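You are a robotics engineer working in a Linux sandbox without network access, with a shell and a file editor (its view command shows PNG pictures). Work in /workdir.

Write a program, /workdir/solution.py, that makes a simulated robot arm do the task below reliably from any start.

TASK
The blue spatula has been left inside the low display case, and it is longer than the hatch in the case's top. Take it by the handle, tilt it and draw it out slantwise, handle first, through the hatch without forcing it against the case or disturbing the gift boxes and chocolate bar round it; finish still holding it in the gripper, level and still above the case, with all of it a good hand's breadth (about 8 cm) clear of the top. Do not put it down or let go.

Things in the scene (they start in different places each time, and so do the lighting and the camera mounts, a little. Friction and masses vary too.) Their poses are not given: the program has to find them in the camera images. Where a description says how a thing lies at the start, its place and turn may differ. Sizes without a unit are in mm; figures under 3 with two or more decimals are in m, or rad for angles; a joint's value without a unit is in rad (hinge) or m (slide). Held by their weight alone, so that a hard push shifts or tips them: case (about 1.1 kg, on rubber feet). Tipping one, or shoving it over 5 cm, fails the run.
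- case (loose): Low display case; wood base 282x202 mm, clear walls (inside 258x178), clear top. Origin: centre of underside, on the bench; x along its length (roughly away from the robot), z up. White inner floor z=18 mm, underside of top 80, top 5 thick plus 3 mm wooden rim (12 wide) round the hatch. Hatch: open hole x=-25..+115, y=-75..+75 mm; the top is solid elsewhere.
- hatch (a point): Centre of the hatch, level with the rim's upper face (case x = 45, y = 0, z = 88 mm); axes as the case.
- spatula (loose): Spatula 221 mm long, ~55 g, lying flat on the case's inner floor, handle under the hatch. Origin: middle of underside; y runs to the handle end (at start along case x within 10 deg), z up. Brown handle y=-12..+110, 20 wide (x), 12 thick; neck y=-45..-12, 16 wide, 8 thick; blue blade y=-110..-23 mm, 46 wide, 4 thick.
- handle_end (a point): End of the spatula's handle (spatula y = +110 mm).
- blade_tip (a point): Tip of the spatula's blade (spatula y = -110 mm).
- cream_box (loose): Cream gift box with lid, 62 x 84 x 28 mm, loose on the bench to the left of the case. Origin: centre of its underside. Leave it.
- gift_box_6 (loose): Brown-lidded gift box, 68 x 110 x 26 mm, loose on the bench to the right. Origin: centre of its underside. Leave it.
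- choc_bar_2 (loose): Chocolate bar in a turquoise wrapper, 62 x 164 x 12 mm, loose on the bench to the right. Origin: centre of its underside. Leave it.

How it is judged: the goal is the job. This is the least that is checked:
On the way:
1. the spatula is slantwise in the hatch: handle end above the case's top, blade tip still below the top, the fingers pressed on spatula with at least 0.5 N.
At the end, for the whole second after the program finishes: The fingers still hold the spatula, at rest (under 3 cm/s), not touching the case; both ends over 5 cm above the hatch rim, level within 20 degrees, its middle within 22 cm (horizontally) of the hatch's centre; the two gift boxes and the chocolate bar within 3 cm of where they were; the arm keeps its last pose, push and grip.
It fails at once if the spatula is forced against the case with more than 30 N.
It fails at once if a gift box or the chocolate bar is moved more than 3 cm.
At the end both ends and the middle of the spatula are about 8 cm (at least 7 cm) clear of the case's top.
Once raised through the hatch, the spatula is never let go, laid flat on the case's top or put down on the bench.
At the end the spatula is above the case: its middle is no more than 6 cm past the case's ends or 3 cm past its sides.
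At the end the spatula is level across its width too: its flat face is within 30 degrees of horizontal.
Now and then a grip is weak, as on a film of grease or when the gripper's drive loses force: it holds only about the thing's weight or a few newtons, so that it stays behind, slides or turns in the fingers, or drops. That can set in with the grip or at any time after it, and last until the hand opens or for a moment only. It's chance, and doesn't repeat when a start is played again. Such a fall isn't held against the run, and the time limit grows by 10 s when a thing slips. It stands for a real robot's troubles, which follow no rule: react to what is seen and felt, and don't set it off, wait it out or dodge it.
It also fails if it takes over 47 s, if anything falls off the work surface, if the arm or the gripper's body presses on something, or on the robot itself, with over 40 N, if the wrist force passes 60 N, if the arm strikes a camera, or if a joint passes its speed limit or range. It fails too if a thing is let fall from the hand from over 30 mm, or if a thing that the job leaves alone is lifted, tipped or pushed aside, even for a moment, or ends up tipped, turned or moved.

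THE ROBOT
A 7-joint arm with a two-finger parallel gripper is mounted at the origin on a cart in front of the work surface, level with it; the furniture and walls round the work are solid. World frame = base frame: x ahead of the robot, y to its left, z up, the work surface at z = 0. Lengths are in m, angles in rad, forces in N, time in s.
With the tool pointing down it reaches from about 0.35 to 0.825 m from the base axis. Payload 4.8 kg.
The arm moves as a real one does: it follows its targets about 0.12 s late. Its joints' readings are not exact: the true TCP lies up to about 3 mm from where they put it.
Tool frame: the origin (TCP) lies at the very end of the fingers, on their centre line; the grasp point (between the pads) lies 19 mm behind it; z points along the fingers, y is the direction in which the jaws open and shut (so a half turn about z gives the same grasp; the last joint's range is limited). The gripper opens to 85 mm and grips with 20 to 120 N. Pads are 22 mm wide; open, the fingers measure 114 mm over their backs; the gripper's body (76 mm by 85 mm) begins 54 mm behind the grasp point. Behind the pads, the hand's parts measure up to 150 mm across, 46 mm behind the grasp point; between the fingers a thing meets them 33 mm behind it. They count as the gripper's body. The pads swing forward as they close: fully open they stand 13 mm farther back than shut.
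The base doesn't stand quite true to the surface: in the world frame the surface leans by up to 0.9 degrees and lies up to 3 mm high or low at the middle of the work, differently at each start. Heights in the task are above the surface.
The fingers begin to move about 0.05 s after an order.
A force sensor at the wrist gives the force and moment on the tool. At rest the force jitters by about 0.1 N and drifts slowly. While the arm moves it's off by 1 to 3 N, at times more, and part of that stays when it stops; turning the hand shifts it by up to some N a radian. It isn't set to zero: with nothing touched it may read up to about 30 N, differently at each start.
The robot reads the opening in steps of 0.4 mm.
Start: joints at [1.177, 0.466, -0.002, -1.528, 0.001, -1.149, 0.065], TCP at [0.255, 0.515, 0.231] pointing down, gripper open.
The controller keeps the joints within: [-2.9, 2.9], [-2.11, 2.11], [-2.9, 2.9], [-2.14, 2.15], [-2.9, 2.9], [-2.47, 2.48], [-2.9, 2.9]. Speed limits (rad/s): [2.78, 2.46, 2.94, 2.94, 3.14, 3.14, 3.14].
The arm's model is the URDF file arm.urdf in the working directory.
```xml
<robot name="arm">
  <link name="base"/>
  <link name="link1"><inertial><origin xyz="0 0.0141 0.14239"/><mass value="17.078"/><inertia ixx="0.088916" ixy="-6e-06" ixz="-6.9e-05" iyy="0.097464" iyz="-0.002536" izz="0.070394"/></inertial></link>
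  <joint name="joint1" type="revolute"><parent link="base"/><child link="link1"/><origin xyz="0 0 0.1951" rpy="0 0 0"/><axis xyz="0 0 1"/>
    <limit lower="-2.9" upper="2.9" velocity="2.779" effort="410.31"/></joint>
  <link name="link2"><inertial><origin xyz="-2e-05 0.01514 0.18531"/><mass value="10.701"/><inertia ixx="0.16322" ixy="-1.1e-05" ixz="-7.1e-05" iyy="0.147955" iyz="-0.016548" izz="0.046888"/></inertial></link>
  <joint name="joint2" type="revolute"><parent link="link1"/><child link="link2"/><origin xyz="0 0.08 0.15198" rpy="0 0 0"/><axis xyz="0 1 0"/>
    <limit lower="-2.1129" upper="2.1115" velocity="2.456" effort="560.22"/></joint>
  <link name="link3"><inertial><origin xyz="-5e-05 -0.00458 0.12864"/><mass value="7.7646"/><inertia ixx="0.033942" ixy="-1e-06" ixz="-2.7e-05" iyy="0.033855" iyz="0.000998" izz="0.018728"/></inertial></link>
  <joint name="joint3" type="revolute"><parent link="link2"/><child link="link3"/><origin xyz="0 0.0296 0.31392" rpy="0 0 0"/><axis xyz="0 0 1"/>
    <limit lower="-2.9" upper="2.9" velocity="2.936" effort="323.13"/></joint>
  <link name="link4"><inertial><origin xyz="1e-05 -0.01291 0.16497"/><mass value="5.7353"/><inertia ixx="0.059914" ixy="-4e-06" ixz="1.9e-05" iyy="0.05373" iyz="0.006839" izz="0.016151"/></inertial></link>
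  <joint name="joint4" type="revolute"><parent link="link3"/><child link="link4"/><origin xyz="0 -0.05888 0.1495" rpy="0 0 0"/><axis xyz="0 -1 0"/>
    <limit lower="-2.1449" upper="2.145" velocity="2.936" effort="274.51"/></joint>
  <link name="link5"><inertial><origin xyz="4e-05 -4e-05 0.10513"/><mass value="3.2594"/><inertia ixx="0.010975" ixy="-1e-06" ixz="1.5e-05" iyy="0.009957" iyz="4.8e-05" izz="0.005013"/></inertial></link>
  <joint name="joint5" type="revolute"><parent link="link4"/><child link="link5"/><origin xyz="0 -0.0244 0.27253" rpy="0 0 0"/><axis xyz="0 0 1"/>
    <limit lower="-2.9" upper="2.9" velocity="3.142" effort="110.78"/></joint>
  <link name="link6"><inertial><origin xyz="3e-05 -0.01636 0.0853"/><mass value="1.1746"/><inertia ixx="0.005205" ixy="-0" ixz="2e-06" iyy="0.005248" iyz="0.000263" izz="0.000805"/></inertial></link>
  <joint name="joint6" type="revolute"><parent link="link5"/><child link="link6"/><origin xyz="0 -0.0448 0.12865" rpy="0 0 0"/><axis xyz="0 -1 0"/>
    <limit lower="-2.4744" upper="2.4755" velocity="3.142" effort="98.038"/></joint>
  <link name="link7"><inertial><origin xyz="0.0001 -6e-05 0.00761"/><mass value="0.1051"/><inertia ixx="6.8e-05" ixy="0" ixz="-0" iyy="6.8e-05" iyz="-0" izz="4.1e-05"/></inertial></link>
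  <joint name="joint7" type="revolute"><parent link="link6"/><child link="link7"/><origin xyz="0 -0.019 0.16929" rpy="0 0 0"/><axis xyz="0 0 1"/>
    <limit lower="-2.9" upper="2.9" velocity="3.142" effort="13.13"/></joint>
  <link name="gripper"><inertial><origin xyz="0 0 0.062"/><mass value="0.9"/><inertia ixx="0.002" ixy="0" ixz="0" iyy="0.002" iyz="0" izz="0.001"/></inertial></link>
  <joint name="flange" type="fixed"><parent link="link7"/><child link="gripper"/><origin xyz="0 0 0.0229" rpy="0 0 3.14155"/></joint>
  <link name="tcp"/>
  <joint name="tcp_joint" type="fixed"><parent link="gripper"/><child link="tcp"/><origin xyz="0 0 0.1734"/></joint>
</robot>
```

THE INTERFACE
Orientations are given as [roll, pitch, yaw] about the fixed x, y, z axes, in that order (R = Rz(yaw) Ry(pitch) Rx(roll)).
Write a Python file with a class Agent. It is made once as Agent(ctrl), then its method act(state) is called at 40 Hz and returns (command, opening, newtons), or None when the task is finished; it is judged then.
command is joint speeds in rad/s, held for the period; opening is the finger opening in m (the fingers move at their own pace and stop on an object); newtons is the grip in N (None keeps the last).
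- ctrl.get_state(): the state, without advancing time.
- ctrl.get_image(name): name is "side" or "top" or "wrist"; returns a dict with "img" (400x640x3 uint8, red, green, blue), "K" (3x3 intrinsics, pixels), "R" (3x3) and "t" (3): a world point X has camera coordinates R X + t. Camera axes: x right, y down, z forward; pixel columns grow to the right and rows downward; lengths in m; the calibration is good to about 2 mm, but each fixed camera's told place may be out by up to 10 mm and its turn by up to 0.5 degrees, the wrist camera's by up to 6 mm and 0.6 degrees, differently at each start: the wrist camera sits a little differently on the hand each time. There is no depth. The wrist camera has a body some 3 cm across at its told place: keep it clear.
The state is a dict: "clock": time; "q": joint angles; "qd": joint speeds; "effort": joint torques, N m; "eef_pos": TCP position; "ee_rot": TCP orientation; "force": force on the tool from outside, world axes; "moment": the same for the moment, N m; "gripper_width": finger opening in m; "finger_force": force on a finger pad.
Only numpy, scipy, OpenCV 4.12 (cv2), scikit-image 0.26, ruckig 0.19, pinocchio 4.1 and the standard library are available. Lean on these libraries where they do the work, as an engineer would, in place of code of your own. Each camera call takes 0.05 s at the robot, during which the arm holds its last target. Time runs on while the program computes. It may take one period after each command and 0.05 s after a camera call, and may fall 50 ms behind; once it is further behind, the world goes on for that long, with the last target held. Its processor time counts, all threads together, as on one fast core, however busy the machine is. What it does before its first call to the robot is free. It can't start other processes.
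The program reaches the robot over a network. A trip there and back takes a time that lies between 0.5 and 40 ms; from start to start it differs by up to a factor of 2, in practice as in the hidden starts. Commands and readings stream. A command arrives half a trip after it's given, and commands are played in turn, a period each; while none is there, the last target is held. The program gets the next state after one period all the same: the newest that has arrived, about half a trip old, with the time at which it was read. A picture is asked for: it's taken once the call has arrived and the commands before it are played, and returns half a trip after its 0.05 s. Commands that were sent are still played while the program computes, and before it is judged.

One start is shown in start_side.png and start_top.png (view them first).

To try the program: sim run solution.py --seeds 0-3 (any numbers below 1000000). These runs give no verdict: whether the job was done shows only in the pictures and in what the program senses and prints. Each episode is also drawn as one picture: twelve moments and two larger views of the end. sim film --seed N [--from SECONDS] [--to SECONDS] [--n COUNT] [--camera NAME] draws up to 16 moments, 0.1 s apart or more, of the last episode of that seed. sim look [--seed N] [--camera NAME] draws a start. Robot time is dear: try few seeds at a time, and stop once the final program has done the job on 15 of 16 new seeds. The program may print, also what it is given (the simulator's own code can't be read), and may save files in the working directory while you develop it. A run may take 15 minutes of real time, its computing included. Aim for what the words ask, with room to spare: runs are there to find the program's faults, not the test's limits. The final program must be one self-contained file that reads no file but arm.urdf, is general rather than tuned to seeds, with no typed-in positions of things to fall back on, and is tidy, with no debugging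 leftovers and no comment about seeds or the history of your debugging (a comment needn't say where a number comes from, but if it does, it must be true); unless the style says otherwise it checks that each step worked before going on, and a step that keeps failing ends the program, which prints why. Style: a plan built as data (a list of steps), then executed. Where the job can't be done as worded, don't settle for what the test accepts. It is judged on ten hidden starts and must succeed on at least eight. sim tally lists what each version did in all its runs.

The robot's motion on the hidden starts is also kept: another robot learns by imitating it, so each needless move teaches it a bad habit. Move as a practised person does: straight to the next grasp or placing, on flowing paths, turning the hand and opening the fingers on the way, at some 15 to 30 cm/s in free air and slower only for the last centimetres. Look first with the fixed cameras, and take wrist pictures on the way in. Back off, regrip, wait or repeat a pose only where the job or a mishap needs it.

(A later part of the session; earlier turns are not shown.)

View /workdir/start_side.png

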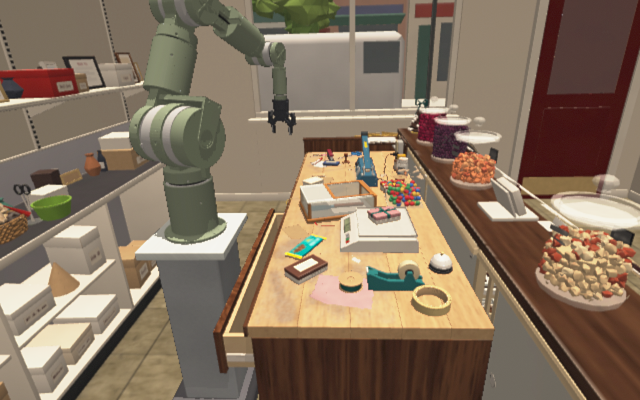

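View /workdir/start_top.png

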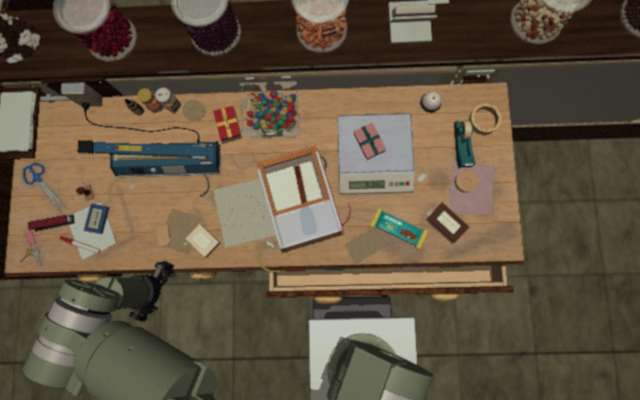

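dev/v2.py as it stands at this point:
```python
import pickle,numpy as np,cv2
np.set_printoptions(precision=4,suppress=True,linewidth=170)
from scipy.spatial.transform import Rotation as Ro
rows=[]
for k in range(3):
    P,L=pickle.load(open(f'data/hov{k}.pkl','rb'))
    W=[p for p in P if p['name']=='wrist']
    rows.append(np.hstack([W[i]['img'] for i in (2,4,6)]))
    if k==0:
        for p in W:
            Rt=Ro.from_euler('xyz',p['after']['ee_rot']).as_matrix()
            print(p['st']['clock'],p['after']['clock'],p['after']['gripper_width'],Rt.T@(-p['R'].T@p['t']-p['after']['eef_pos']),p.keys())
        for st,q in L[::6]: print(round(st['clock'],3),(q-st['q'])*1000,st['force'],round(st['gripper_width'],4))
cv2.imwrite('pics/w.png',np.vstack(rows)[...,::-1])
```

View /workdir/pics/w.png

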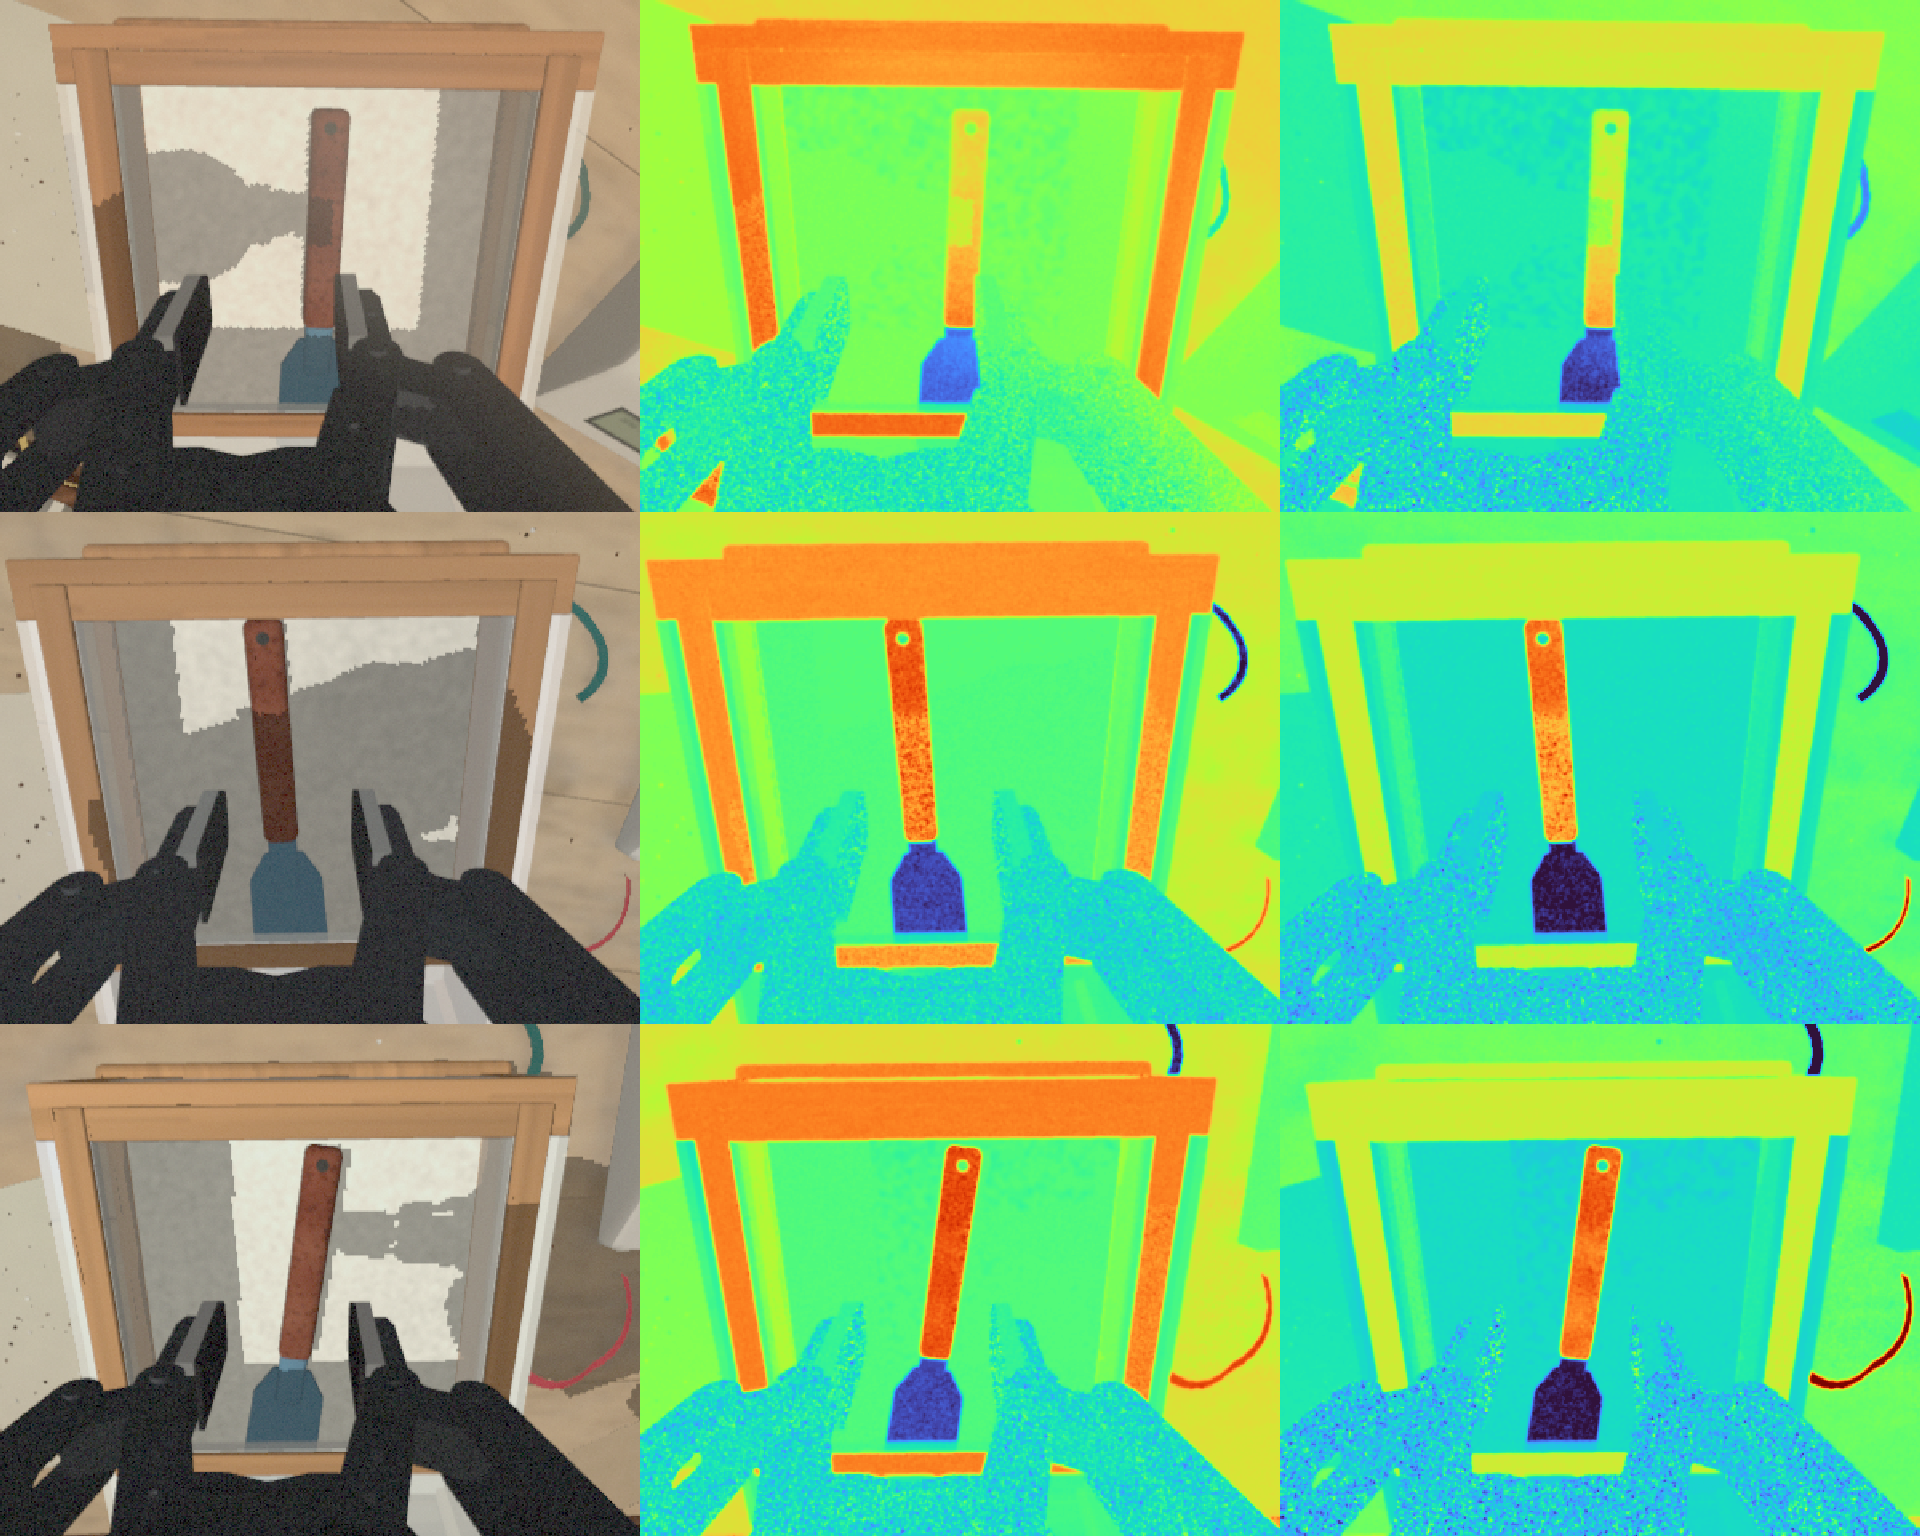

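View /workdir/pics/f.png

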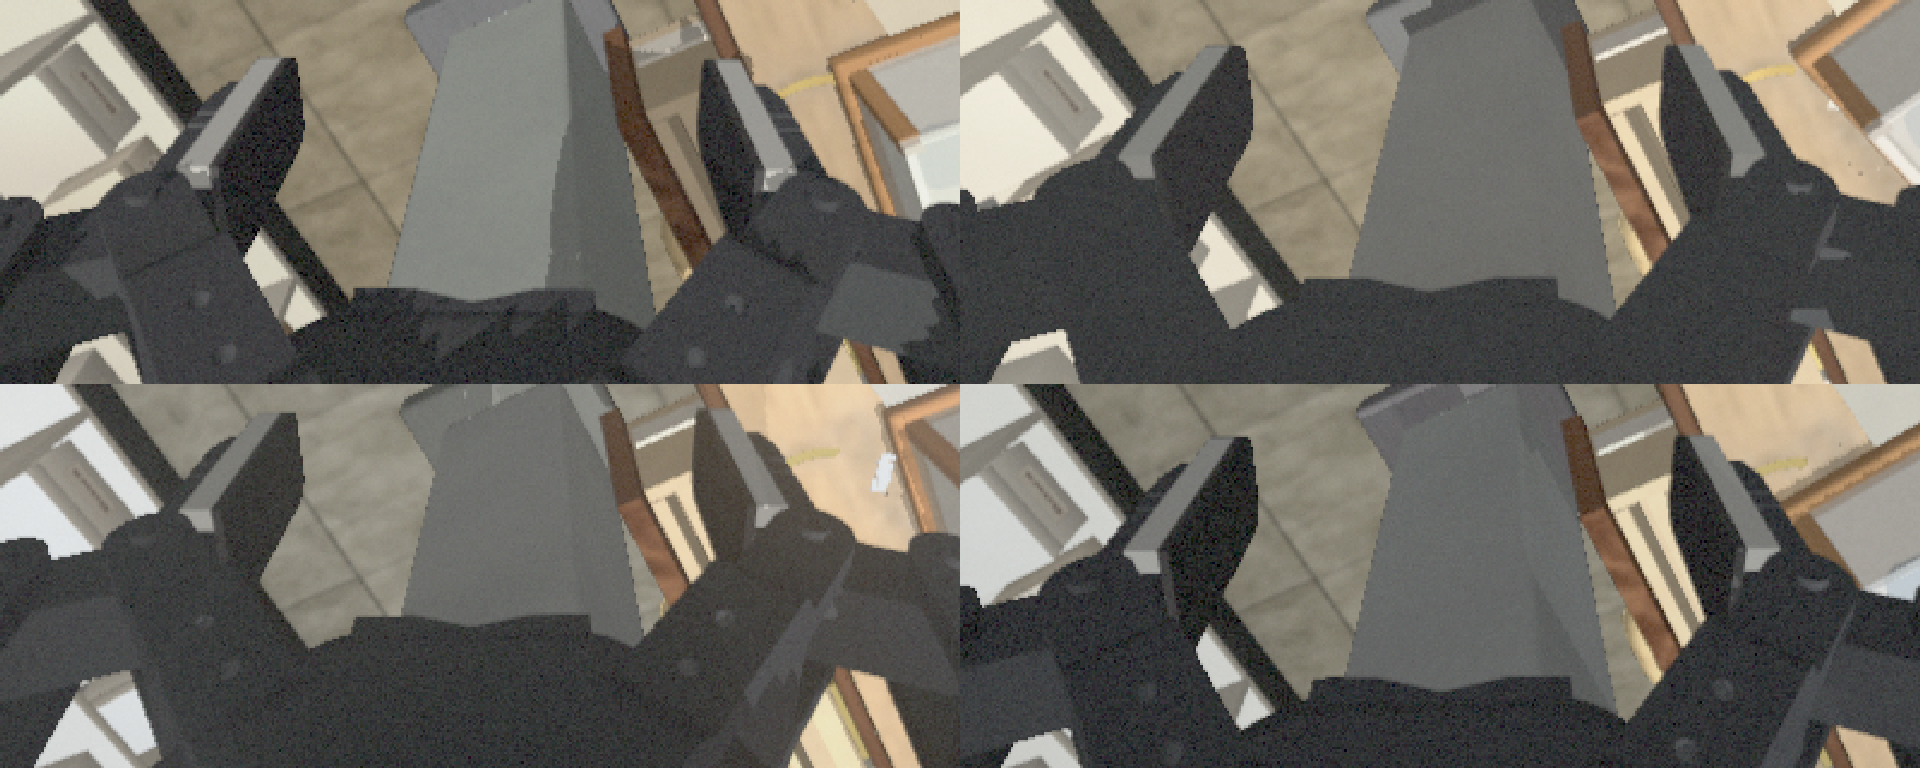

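```bash
cd /workdir; cat > dev/vis.py <<'E'
import itertools
from collections import deque
from dataclasses import dataclass, field

import cv2
import numpy as np
import pinocchio as pin
from scipy.spatial.transform import Rotation

cv2.setNumThreads(1)

# ---------------------------------------------------------------- geometry
# Case frame: as in the task. Spatula frame: origin in the middle of its underside,
# x towards the handle's end, z up. Poses are 4x4 matrices.
FLOOR, LID, RIM_FOOT, RIM = 0.018, 0.080, 0.085, 0.088
HATCH_NEAR, HATCH_FAR, HATCH_SIDE, RIM_WIDTH = -0.025, 0.115, 0.075, 0.012
HATCH_MID = (HATCH_NEAR + HATCH_FAR) / 2
CASE_HALF, INSIDE_HALF = (0.141, 0.101), (0.129, 0.089)
END, HANDLE_START, HANDLE_HALF, HANDLE_TOP = 0.110, -0.012, 0.010, 0.012
BLADE_HALF, BLADE_TOP = 0.023, 0.004
PAD_HALF, PAD_THICK, PAD_LENGTH = 0.011, 0.0075, 0.038
inv = np.linalg.inv


def pose(xyz=(0, 0, 0), rpy=(0, 0, 0)):
    return pin.SE3(pin.rpy.rpyToMatrix(*map(float, rpy)), np.array(xyz, float)).homogeneous


def poses(rows):
    """Poses from rows of x, y, z, roll, pitch, yaw."""
    T = np.tile(np.eye(4), (len(rows), 1, 1))
    T[:, :3, :3] = Rotation.from_euler("xyz", rows[:, 3:]).as_matrix()
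    T[:, :3, 3] = rows[:, :3]
    return T


def apply(T, points):
    """Points moved by one pose, or by each of a stack of poses."""
    return np.asarray(points) @ np.swapaxes(T[..., :3, :3], -1, -2) + T[..., None, :3, 3]


def grid(*axes):
    return np.stack(np.meshgrid(*axes, indexing="ij"), -1).reshape(-1, len(axes))


def fingertip_z(opening):
    """Tool z of the fingertips: they swing on links, 13 mm back when fully open."""
    return np.sqrt(0.0575 ** 2 - (opening / 2 - 0.0057) ** 2) - 0.0572


def hand_parts(opening):
    """The hand as convex prisms: (half thickness along tool x, outline in tool y and z)."""
    y, z = opening / 2, fingertip_z(opening)
    finger = [(y, z), (y + 0.008, z), (y + 0.015, z - 0.018), (y + 0.015, z - 0.040), (y, z - 0.040)]
    knuckle = [(y + 0.010, z - 0.036), (y + 0.032, z - 0.046), (max(y + 0.033, 0.066), -0.090),
               (0.066, -0.110), (0.030, -0.110)]
    link = [(y + 0.001, z - 0.040), (y + 0.014, z - 0.040), (0.022, -0.100), (0.006, -0.100)]
    body = [(0, -0.073), (0.043, -0.073), (0.043, -0.170), (0, -0.170)]
    return [(half, np.array(outline) * (side, 1)) for side in (1, -1)
            for half, outline in ((PAD_HALF, finger), (0.015, knuckle), (0.020, link), (0.038, body))]


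# ---------------------------------------------------------------- colours
def warmth(rgb):
    return (rgb[..., 0] - rgb[..., 2]) / (rgb[..., 0] + rgb[..., 2] + 10)


def redness(rgb):
    return (rgb[..., 0] - rgb[..., 1]) / (rgb[..., 0] + rgb[..., 1] + 10)


def blueness(rgb):
    return -warmth(rgb)


def darkness(rgb):
    return -0.3 * np.log(rgb.mean(-1) + 10)


# ---------------------------------------------------------------- edge models
@dataclass
class Edges:
    """Points on a thing's outline, the way out of the thing there, and what tells it apart."""
    points: np.ndarray
    along: np.ndarray
    outward: np.ndarray
    colour: object


def outline(sides, low, high, colour, eye, spacing):
    """Outline, seen from an eye above, of a slab that lies to the left of each side."""
    points, along = [], []
    for start, stop in np.array(sides):
        length = np.linalg.norm(stop - start)
        count = max(4, int(length / spacing))
        points.append(np.linspace(start, stop, count))
        along.append(np.tile((stop - start) / length, (count, 1)))
    points, along = (np.pad(np.vstack(a), ((0, 0), (0, 1))) for a in (points, along))
    outward = along[:, [1, 0, 2]] * (1, -1, 0)
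    points[:, 2] = np.where(((eye - points) * outward).sum(1) > 0, low, high)
    return Edges(points, along, outward, colour)


def rim_edges(eye):
    a, b, y, w, gap = HATCH_NEAR, HATCH_FAR, HATCH_SIDE, RIM_WIDTH, 0.006
    sides = [((a, -y + gap), (a, y - gap)), ((a + gap, y), (b - gap, y)),
             ((b, y - gap), (b, -y + gap)), ((b - gap, -y), (a + gap, -y)),
             ((a - w, y), (a - w, -y)), ((b - gap, y + w), (a, y + w)), ((a, -y - w), (b - gap, -y - w))]
    return [outline(sides, RIM_FOOT, RIM, warmth, eye, 0.008)]


def spatula_edges(eye):
    a, y, w = HANDLE_START, HANDLE_HALF, BLADE_HALF
    handle = [((a + 0.006, -y), (END - 0.006, -y)), ((END - 0.006, y), (a + 0.006, y)),
              ((END, -0.005), (END, 0.005))]
    shoulder = [((a, 0.005), (a, -0.005))]
    blade = [((-0.100, -w), (-0.052, -w)), ((-0.052, w), (-0.100, w)), ((-END, 0.012), (-END, -0.012))]
    return [outline(handle, 0, HANDLE_TOP, redness, eye, 0.004),
            outline(shoulder, 0.008, HANDLE_TOP, redness, eye, 0.004),
            outline(blade, 0, BLADE_TOP, blueness, eye, 0.006)]


def pad_edges(opening):
    """Outline of the two fingertips as the wrist camera sees them, in the tool frame."""
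    y, z, x = opening / 2, fingertip_z(opening), PAD_HALF
    lines = [((x, y + 0.002, z), (x, y + 0.005, z), (1, 0, 0)),
             ((0.007, y, z), (-0.007, y, z), (0, -1, 0)),
             ((-x, y, z - 0.005), (-x, y, z - 0.018), (0, -1, 0))]
    rows = [(p * m, np.subtract(stop, start) * m, np.array(out) * m)
            for m in np.array([(1, 1, 1), (1, -1, 1)]) for start, stop, out in lines
            for p in np.linspace(start, stop, 6)]
    points, along, outward = np.array(rows).transpose(1, 0, 2)
    return [Edges(points, along / np.linalg.norm(along, axis=1, keepdims=True), outward, darkness)]


def hidden_by_case(points, eye):
    """Whether the case stands between the eye and each point, both in the case frame."""
    share = (RIM - points[..., 2]) / (eye[2] - points[..., 2])
    x, y = (points[..., k] + share * (eye[k] - points[..., k]) for k in (0, 1))
    in_hatch = (abs(x - HATCH_MID) < HATCH_FAR - HATCH_MID - 0.004) & (abs(y) < HATCH_SIDE - 0.004)
    on_top = (abs(x) < CASE_HALF[0]) & (abs(y) < CASE_HALF[1])
    return (share > 0) & on_top & ~in_hatch


# ---------------------------------------------------------------- pictures and pose fitting
class Picture:
    def __init__(self, shot, opening=None):
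        self.rgb = cv2.GaussianBlur(shot["img"].astype(np.float32), (3, 3), 0.6)
        self.K = shot["K"]
        self.view = pin.SE3(shot["R"], shot["t"]).homogeneous
        self.opening = opening
        self.hand = np.zeros(self.rgb.shape[:2], np.uint8)

    def pixels(self, points):
        """Pixels of points given in the camera frame."""
        return points[..., :2] / np.maximum(points[..., 2:], 0.01) * self.K[[0, 1], [0, 1]] + self.K[:2, 2]

    def mask_hand(self, tool_to_camera):
        for half, shape in hand_parts(self.opening):
            corners = [(x, y, z) for x in (-half, half) for y, z in shape]
            hull = cv2.convexHull(self.pixels(apply(tool_to_camera, corners)).astype(np.int32))
            cv2.fillConvexPoly(self.hand, hull, 1)
        self.hand = cv2.dilate(self.hand, np.ones((7, 7), np.uint8))

    def shows(self, pixels):
        """Whether each pixel is inside the picture and not behind the hand."""
        return sample(self.hand, pixels, outside=1) == 0


def sample(image, pixels, outside=0):
    """An image's values at a two-dimensional array of pixels."""
    return cv2.remap(image, pixels.astype(np.float32), None, cv2.INTER_LINEAR, borderValue=outside)


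class Unknown:
    """A pose to be fitted, with what is expected of it: spreads along and about its own axes."""

    def __init__(self, expected, spread, guess=None):
        self.expected, self.spread = expected, np.array(spread)
        self.T = expected if guess is None else guess


def product(chain):
    T = np.eye(4)
    for link in chain:
        T = T @ (link.T if isinstance(link, Unknown) else link)
    return T


class Sighting:
    """A thing's outline in one picture. The chain of poses leads from the thing to the camera."""

    def __init__(self, picture, chain, model, case_chain=None, masked=True):
        self.picture, self.chain, self.model = picture, chain, model
        self.case_chain, self.masked = case_chain, masked
        self.points = np.zeros((0, 3))
        self.normals = self.found = np.zeros((0, 2))
        self.sought = 0

    def match(self, reach):
        """Find the picture's edge within some pixels of each point of the outline."""
        picture, T = self.picture, product(self.chain)
        steps = np.arange(-reach - 3, reach + 4)
        matches, self.sought = [], 0
        for edges in self.model(inv(T)[:3, 3]):
            at, ahead, beside = (picture.pixels(apply(T, edges.points + 1e-3 * d))
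                                 for d in (0, edges.along, edges.outward))
            normal = (ahead - at)[:, ::-1] * (1, -1)
            normal /= np.linalg.norm(normal, axis=1, keepdims=True) + 1e-9
            normal *= np.sign(((beside - at) * normal).sum(1, keepdims=True))
            line = at[:, None] + steps[:, None] * normal[:, None]
            rgb = sample(picture.rgb, line)
            value = edges.colour(rgb)
            contrast = (value[:, :-6] + value[:, 1:-5] + value[:, 2:-4]
                        - value[:, 4:-2] - value[:, 5:-1] - value[:, 6:]) / 3
            visible = np.ones(len(at), bool)
            if self.masked:
                shown = picture.shows(line)
                contrast *= shown[:, :-6] & shown[:, 6:]
                visible = shown[:, reach] & shown[:, reach + 6]
            if self.case_chain:
                to_case = inv(product(self.case_chain))
                visible &= ~hidden_by_case(apply(to_case @ T, edges.points), to_case[:3, 3])
            best = np.argmax(contrast * (1 - 0.3 * (steps[3:-3] / reach) ** 2), axis=1)
            rows = np.arange(len(at))
            # The edge's place to a fraction of a pixel, from how the two colours mix across it.
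            across = rgb[rows[:, None], best[:, None] + np.arange(1, 6)]
            span = across[:, 0] - across[:, -1]
            mix = np.einsum("nkc,nc->nk", across - across[:, -1:], span) / ((span ** 2).sum(1)[:, None] + 1)
            offset = best - reach + np.clip(mix, 0, 1).sum(1) - 2.5
            good = visible & (contrast[rows, best] > 0.06)
            matches.append(np.c_[edges.points, normal, at + offset[:, None] * normal][good])
            self.sought += visible.sum()
        self.points, self.normals, self.found = np.split(np.vstack(matches), [3, 5], axis=1)

    def errors(self):
        at = self.picture.pixels(apply(product(self.chain), self.points))
        return ((at - self.found) * self.normals).sum(1)

    def slopes(self):
        """For each unknown in the chain, how the errors change as it moves in its own frame."""
        T = product(self.chain)
        seen = apply(T, self.points)
        push = self.normals * self.picture.K[[0, 1], [0, 1]] / seen[:, 2:]
        push = np.c_[push, -(push * seen[:, :2]).sum(1) / seen[:, 2]]
        for i, link in enumerate(self.chain):
            if isinstance(link, Unknown):
                local = push @ product(self.chain[:i + 1])[:3, :3]
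                yield link, np.c_[local, np.cross(apply(product(self.chain[i + 1:]), self.points), local)]

    def agreeing(self):
        return int((abs(self.errors()) < 1.5).sum())


def fit(unknowns, fresh, earlier=(), reaches=(8, 4, 3)):
    """Robust Gauss-Newton fit of poses to outlines, matching the fresh ones anew each round."""
    columns = {u: slice(6 * i, 6 * i + 6) for i, u in enumerate(unknowns)}
    weight = np.concatenate([u.spread for u in unknowns]) ** -2.0
    for reach in reaches:
        for sighting in fresh:
            sighting.match(reach)
        for scale in (reach / 2, reach / 4):
            H = np.diag(weight)
            g = weight * np.concatenate([pin.log6(inv(u.expected) @ u.T).vector for u in unknowns])
            for sighting in (*earlier, *fresh):
                error = sighting.errors()
                J = np.zeros((len(error), len(weight)))
                for unknown, slope in sighting.slopes():
                    if unknown in columns:
                        J[:, columns[unknown]] = slope
                weighted = J.T / (1 + (error / scale) ** 2) ** 2
                H += weighted @ J
                g += weighted @ error
            step = -np.linalg.solve(H, g)
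            for unknown, column in columns.items():
                unknown.T = unknown.T @ pin.exp6(step[column]).homogeneous


def find_case(picture, view, centre, reach, yaws, cell):
    """The case's pose at which its warm rim stands out most from the pale floor and top."""
    half = int(0.12 / cell)
    size = 2 * (half + int(reach / cell)) + 1
    corner = np.array(centre) - size // 2 * cell
    plane = np.array([[0, cell, corner[0]], [cell, 0, corner[1]], [0, 0, RIM], [0, 0, 1]])
    plan = warmth(cv2.warpPerspective(picture.rgb, picture.K @ view[:3] @ plane, (size, size),
                                      flags=cv2.INTER_LINEAR | cv2.WARP_INVERSE_MAP))
    X, Y = np.mgrid[-half:half + 1, -half:half + 1] * cell
    best = (-np.inf, None)
    for yaw in yaws:
        x, y = X * np.cos(yaw) + Y * np.sin(yaw), Y * np.cos(yaw) - X * np.sin(yaw)
        out = np.maximum(abs(x) - (HATCH_FAR - HATCH_MID), abs(y) - HATCH_SIDE)
        rim = (out > 0) & (out < RIM_WIDTH)
        pale = ((out < 0) & (out > -0.025)) | ((out > RIM_WIDTH) & (x < -0.08) & (x > -0.11) & (abs(y) < 0.08))
        kernel = (rim / rim.sum() - pale / pale.sum()).astype(np.float32)
        _, score, _, (j, i) = cv2.minMaxLoc(cv2.matchTemplate(plan, kernel, cv2.TM_CCORR))
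        if score > best[0]:
            hatch = corner + (np.array([i, j]) + half) * cell
            best = (score, pose((*hatch, 0), (0, 0, yaw)) @ pose((-HATCH_MID, 0, 0)))
    return best
E
cat > dev/t1.py <<'E'
import sys,pickle,time; sys.path.insert(0,'dev')
from vis import *
np.set_printoptions(precision=1,suppress=True,linewidth=170)
def vec(T): return np.r_[T[:3,3]*1000,np.degrees(pin.rpy.matrixToRpy(T[:3,:3]))]
def draw(pic,ss,z=3):
    im=cv2.resize((255*(pic.rgb/255)**.6).astype(np.uint8),None,fx=z,fy=z,interpolation=cv2.INTER_CUBIC)
    cs,_=cv2.findContours(cv2.resize(pic.hand,None,fx=z,fy=z),cv2.RETR_LIST,cv2.CHAIN_APPROX_SIMPLE);cv2.drawContours(im,cs,-1,(255,255,0),1)
    for s in ss:
        T=product(s.chain)
        for e in s.model(inv(T)[:3,3]):
            for p in pic.pixels(apply(T,e.points)): cv2.circle(im,tuple(((p+.5)*z-.5).round().astype(int).tolist()),2,(0,255,0),-1)
        for p in s.found: cv2.circle(im,tuple(((p+.5)*z-.5).round().astype(int).tolist()),1,(255,0,255),-1)
    return im[...,::-1]
if __name__=='__main__':
  out=[]
  for k in range(3):
    P,L=pickle.load(open(f'data/hov{k}.pkl','rb'))
    top=Picture([p for p in P if p['name']=='top'][0])
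    t=time.process_time();sc,C=find_case(top,top.view,(.6,.1),.35,np.radians(np.arange(-60,61,4)),.004);print('top',sc,vec(C),time.process_time()-t)
    W=[p for p in P if p['name']=='wrist']
    p0=Picture(W[0],.0854); told=p0.view@pose(W[0]['st']['eef_pos'],W[0]['st']['ee_rot'])
    M=Unknown(np.eye(4),[.003]*3+[.005]*3)
    s0=Sighting(p0,[M,told],lambda e:pad_edges(.0854),masked=False)
    fit([M],[s0],reaches=(14,8,4,3));print('M',vec(M.T),s0.agreeing(),s0.sought,s0.errors())
    old=[s0];ims=[draw(p0,[s0])[720:1200,400:1360]]
    for i in (2,3,5,6):
        t=time.process_time()
        w=W[i]['after']['gripper_width'];p=Picture(W[i],w);p.mask_hand(M.T@told)
        if i==2:
            yaw=pin.rpy.matrixToRpy(C[:3,:3])[2]
            sc,C=find_case(p,M.T@p.view,apply(C,[(HATCH_MID,0,0)])[0,:2],.035,yaw+np.radians(np.arange(-4,5,2)),.003);print('wr',sc,vec(C),time.process_time()-t)
            Cs=Unknown(C,[.05,.05,.004,.01,.01,.2]);S=Unknown(pose((0,0,FLOOR)),[.05,.05,.0003,.003,.003,.3])
        a=Sighting(p,[M,p.view,Cs],rim_edges);b=Sighting(p,[M,p.view,Cs,S],spatula_edges,[M,p.view,Cs]);c=Sighting(p,[M,told],lambda e,w=w:pad_edges(w),masked=False)
        if i==2:
            fit([Cs],[a]);fit([S],[b],reaches=(25,20,12,8))
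        fit([M,Cs,S],[a,b,c],old,(5,3));old+=[a,b,c]
        G=Cs.T@S.T@pose((.02,0,0))
        print(i,'M',vec(M.T),'C',vec(Cs.T),'S',vec(S.T),'G',vec(G)[:3],[(s.agreeing(),int(s.sought)) for s in (a,b,c)],round(time.process_time()-t,3))
    print([round(float(np.median(abs(s.errors()))),2) for s in old]);print(c.errors());print(b.errors())
    out.append(np.vstack([draw(p,[a,b,c])[250:1150,450:1410],ims[0]]))
  cv2.imwrite('pics/w.png',np.hstack(out[:2]))
E
OMP_NUM_THREADS=1 python3 dev/t1.py
```

View /workdir/pics/w.png

```text
top 0.25109201669692993 [517.8 216.2   0.    0.   -0.   32. ] 0.09072075099999921
M [-3.8  1.6 -1.4 -0.  -0.1  0. ] 27 36 [ 2.   0.3 -1.  -0.1 -0.  -0.2  0.3  0.   0.5 -0.2 -0.3 -0.4 -0.2  0.2  0.6  3.7  3.4  3.4 -1.2 -3.2  0.4  0.1 -0.3  0.5  0.1 -0.3  0.1 -0.  -0.1  0.1 -0.1 -0.2]
wr 0.2671748995780945 [526.8 201.2   0.    0.   -0.   32. ] 0.5306079110000006
2 M [-3.7  1.6 -1.5 -0.1 -0.1 -0. ] C [527.5 199.3  -1.5  -0.1   0.2  32.5] S [-9.7  0.7 18.  -0.   0.  -1.6] G [536.1 205.   16.4] [(103, 116), (35, 62), (24, 36)] 0.579
3 M [-3.8  1.7 -1.5 -0.1 -0.2 -0.2] C [527.  199.6  -1.    0.1   0.3  32.3] S [-9.6 -0.  17.9  0.   0.  -1.7] G [536.2 204.6  16.8] [(79, 95), (35, 62), (27, 36)] 0.061
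5 M [-3.7  2.3 -1.6 -0.2 -0.2 -0.1] C [528.  199.9  -1.9  -0.1   0.4  32.4] S [-9.5 -0.5 17.7 -0.   0.1 -1.8] G [537.5 204.7  15.7] [(54, 66), (58, 58), (36, 36)] 0.135
6 M [-4.   2.3 -1.4 -0.3 -0.1 -0.1] C [528.2 200.7  -2.3  -0.    0.3  32.4] S [-9.8 -1.4 17.7 -0.1  0.1 -1.3] G [537.9 204.7  15.4] [(43, 60), (47, 49), (36, 36)] 0.301
[0.59, 0.2, 1.22, 0.41, 0.39, 1.09, 0.29, 0.26, 0.61, 0.26, 0.51, 0.56, 0.26]
[ 0.3  0.  -0.  -0.  -0.  -0.1 -0.4 -0.3 -0.3 -0.3 -0.3 -0.2  0.5  0.4  0.2  0.2  0.3  0.2  0.7  0.9  0.7  0.2  0.2  0.3 -0.2 -0.3 -0.2 -0.2 -0.3 -0.1  0.8  0.8  0.8
  0.9  0.9  0.9]
[0.5 0.6 0.6 0.5 0.4 0.5 0.4 0.4 0.4 0.3 0.2 0.3 0.2 0.2 0.2 0.1 0.1 0.  1.6 1.7 1.5 1.  1.5 1.4 1.3 1.3 1.2 1.1 1.3 1.3 1.3 1.1 1.  1.1 0.7 1.1 0.9 0.5 0.4 0.4 0.4 0.2
 0.2 0.3 0.2 1.1 1.2 1.1 1.3]
top 0.23352102935314178 [539.4 241.7   0.    0.   -0.    8. ] 0.02807691900000009
M [ 1.8  2.3 -2.1 -0.1 -0.  -0.2] 24 36 [ 3.4 -3.7 -2.3 -0.2 -0.1 -0.  -0.1 -0.1 -0.2  0.   0.   0.1  0.1  0.4  0.5  4.1  4.   4.1  0.4  0.5  0.1  0.2 -0.1  0.  -0.1 -0.2 -0.1 -0.1 -0.  -0.5]
wr 0.3160366415977478 [533.7 237.2   0.    0.   -0.   10. ] 0.021435925000000466
2 M [ 1.7  2.4 -2.2 -0.1  0.  -0.2] C [532.6 239.1   0.7  -0.2   0.    9.4] S [-2.7 14.  18.  -0.   0.   2.8] G [547.2 256.8  18.6] [(114, 116), (35, 62), (24, 36)] 0.058
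3 M [ 3.3  2.4 -2.1 -0.2 -0.5  0. ] C [534.1 239.4   2.5  -0.2   0.1   9.8] S [-2.6 13.1 17.9 -0.   0.   2.4] G [548.9 256.2  20.3] [(97, 105), (37, 62), (24, 36)] 0.018
5 M [ 3.2  3.7 -2.4 -0.1 -0.5 -0. ] C [535.  239.4   1.8  -0.2  -0.1   9.8] S [-2.3 12.8 17.8 -0.   0.   2.3] G [550.1 256.   19.6] [(67, 67), (36, 57), (30, 36)] 0.023
6 M [ 3.   4.  -2.3 -0.1 -0.5 -0.1] C [535.1 239.9   1.9  -0.1  -0.2   9.7] S [-2.  12.8 17.8  0.   0.   2. ] G [550.6 256.2  19.8] [(39, 56), (32, 53), (29, 36)] 0.042
[0.9, 0.35, 1.83, 0.34, 0.54, 0.8, 0.32, 0.33, 0.6, 0.47, 0.3, 1.09, 0.56]
[ 0.8  0.7 -0.3 -0.2 -0.2 -0.2 -0.2 -0.   0.7  0.6  0.7  0.6  0.6  0.6  0.7  1.6  0.6  0.3 -0.3 -0.3 -0.4 -0.3 -0.2  0.1  0.6  0.5  0.6  0.7  0.7  0.7]
[-0.   0.1 -0.1  0.1  0.2  0.3  0.2  0.4  0.3  0.4  0.5  0.6  0.6  0.5  0.7  0.7  0.6  0.8  0.7  0.3  0.9  0.3  0.9  0.9  1.1  0.9  1.   1.1  1.1  1.4  1.5  1.4  1.6
  1.7  1.7  1.4  1.8  1.8  1.9  1.9  2.   2.   2.   2.1  2.2  2.2  2.2  2.3  2.3  2.3  2.4  2.4  2.5]
top 0.26231589913368225 [503.1 219.1   0.    0.    0.   -4. ] 0.023875242000002572
M [ 0.7  2.7  0.8 -0.1  0.1  0.1] 24 36 [ 4.2  0.2  0.1  0.2  0.1  0.1  0.1  0.  -0.2 -0.1 -0.2 -0.2 -0.2  3.8  3.9  3.6 -0.1 -0.1 -0.1 -0.2  0.1 -0.3  0.1  0.1  0.1  0.1 -0.  -0. ]
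wr 0.3409480154514313 [494.  211.6   0.    0.    0.   -2. ] 0.019148404999999258
2 M [ 0.7  2.9  0.8 -0.1  0.1  0.1] C [494.1 211.6  -1.2  -0.1   0.   -2.7] S [-6.3  7.4 18.  -0.   0.  -8.1] G [507.8 215.6  16.8] [(106, 116), (35, 62), (24, 36)] 0.052
3 M [ 1.4  4.1  0.8 -0.2 -0.1  0.3] C [496.6 212.8  -0.7  -0.1  -0.2  -2.4] S [-6.3  6.7 17.9 -0.   0.  -7.9] G [510.2 216.2  17.2] [(106, 106), (34, 63), (36, 36)] 0.018
5 M [ 1.2  4.6  1.1 -0.1 -0.   0.3] C [496.5 213.1  -0.8  -0.1  -0.4  -2.3] S [-5.7  6.3 17.8 -0.   0.  -7.9] G [510.7 216.1  17.1] [(55, 66), (43, 58), (36, 36)] 0.021
6 M [ 0.9  4.8  0.9 -0.   0.1  0.4] C [496.2 213.7  -0.9   0.2  -0.4  -2.2] S [-5.3  5.9 17.8 -0.1  0.  -7.8] G [510.7 216.4  17. ] [(42, 56), (45, 52), (36, 36)] 0.033
[0.45, 0.53, 1.45, 0.19, 0.43, 1.26, 0.23, 0.32, 0.37, 0.2, 0.71, 0.82, 0.23]
[ 0.5  0.1  0.  -0.  -0.  -0.  -0.2 -0.2 -0.1 -0.  -0.2  0.3  0.5  0.5  0.6  0.5  0.5  0.4  0.4  0.5  0.4  0.   0.1  0.1 -0.1 -0.2 -0.2 -0.1 -0.2  0.1  0.9  0.8  0.9
  1.   1.   1. ]
[0.8 0.6 0.6 0.6 0.4 0.6 0.7 0.5 0.5 0.5 0.5 0.5 0.5 0.4 0.4 0.5 0.5 0.4 0.5 0.4 0.4 0.3 0.5 0.3 0.3 0.2 1.6 1.7 1.7 1.5 1.6 1.5 1.5 1.5 1.2 1.5 1.2 1.2 1.2 1.1 1.2 1.1
 1.2 1.1 0.9 1.1 0.9 1.  0.9 0.9 0.9 0.9]
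```

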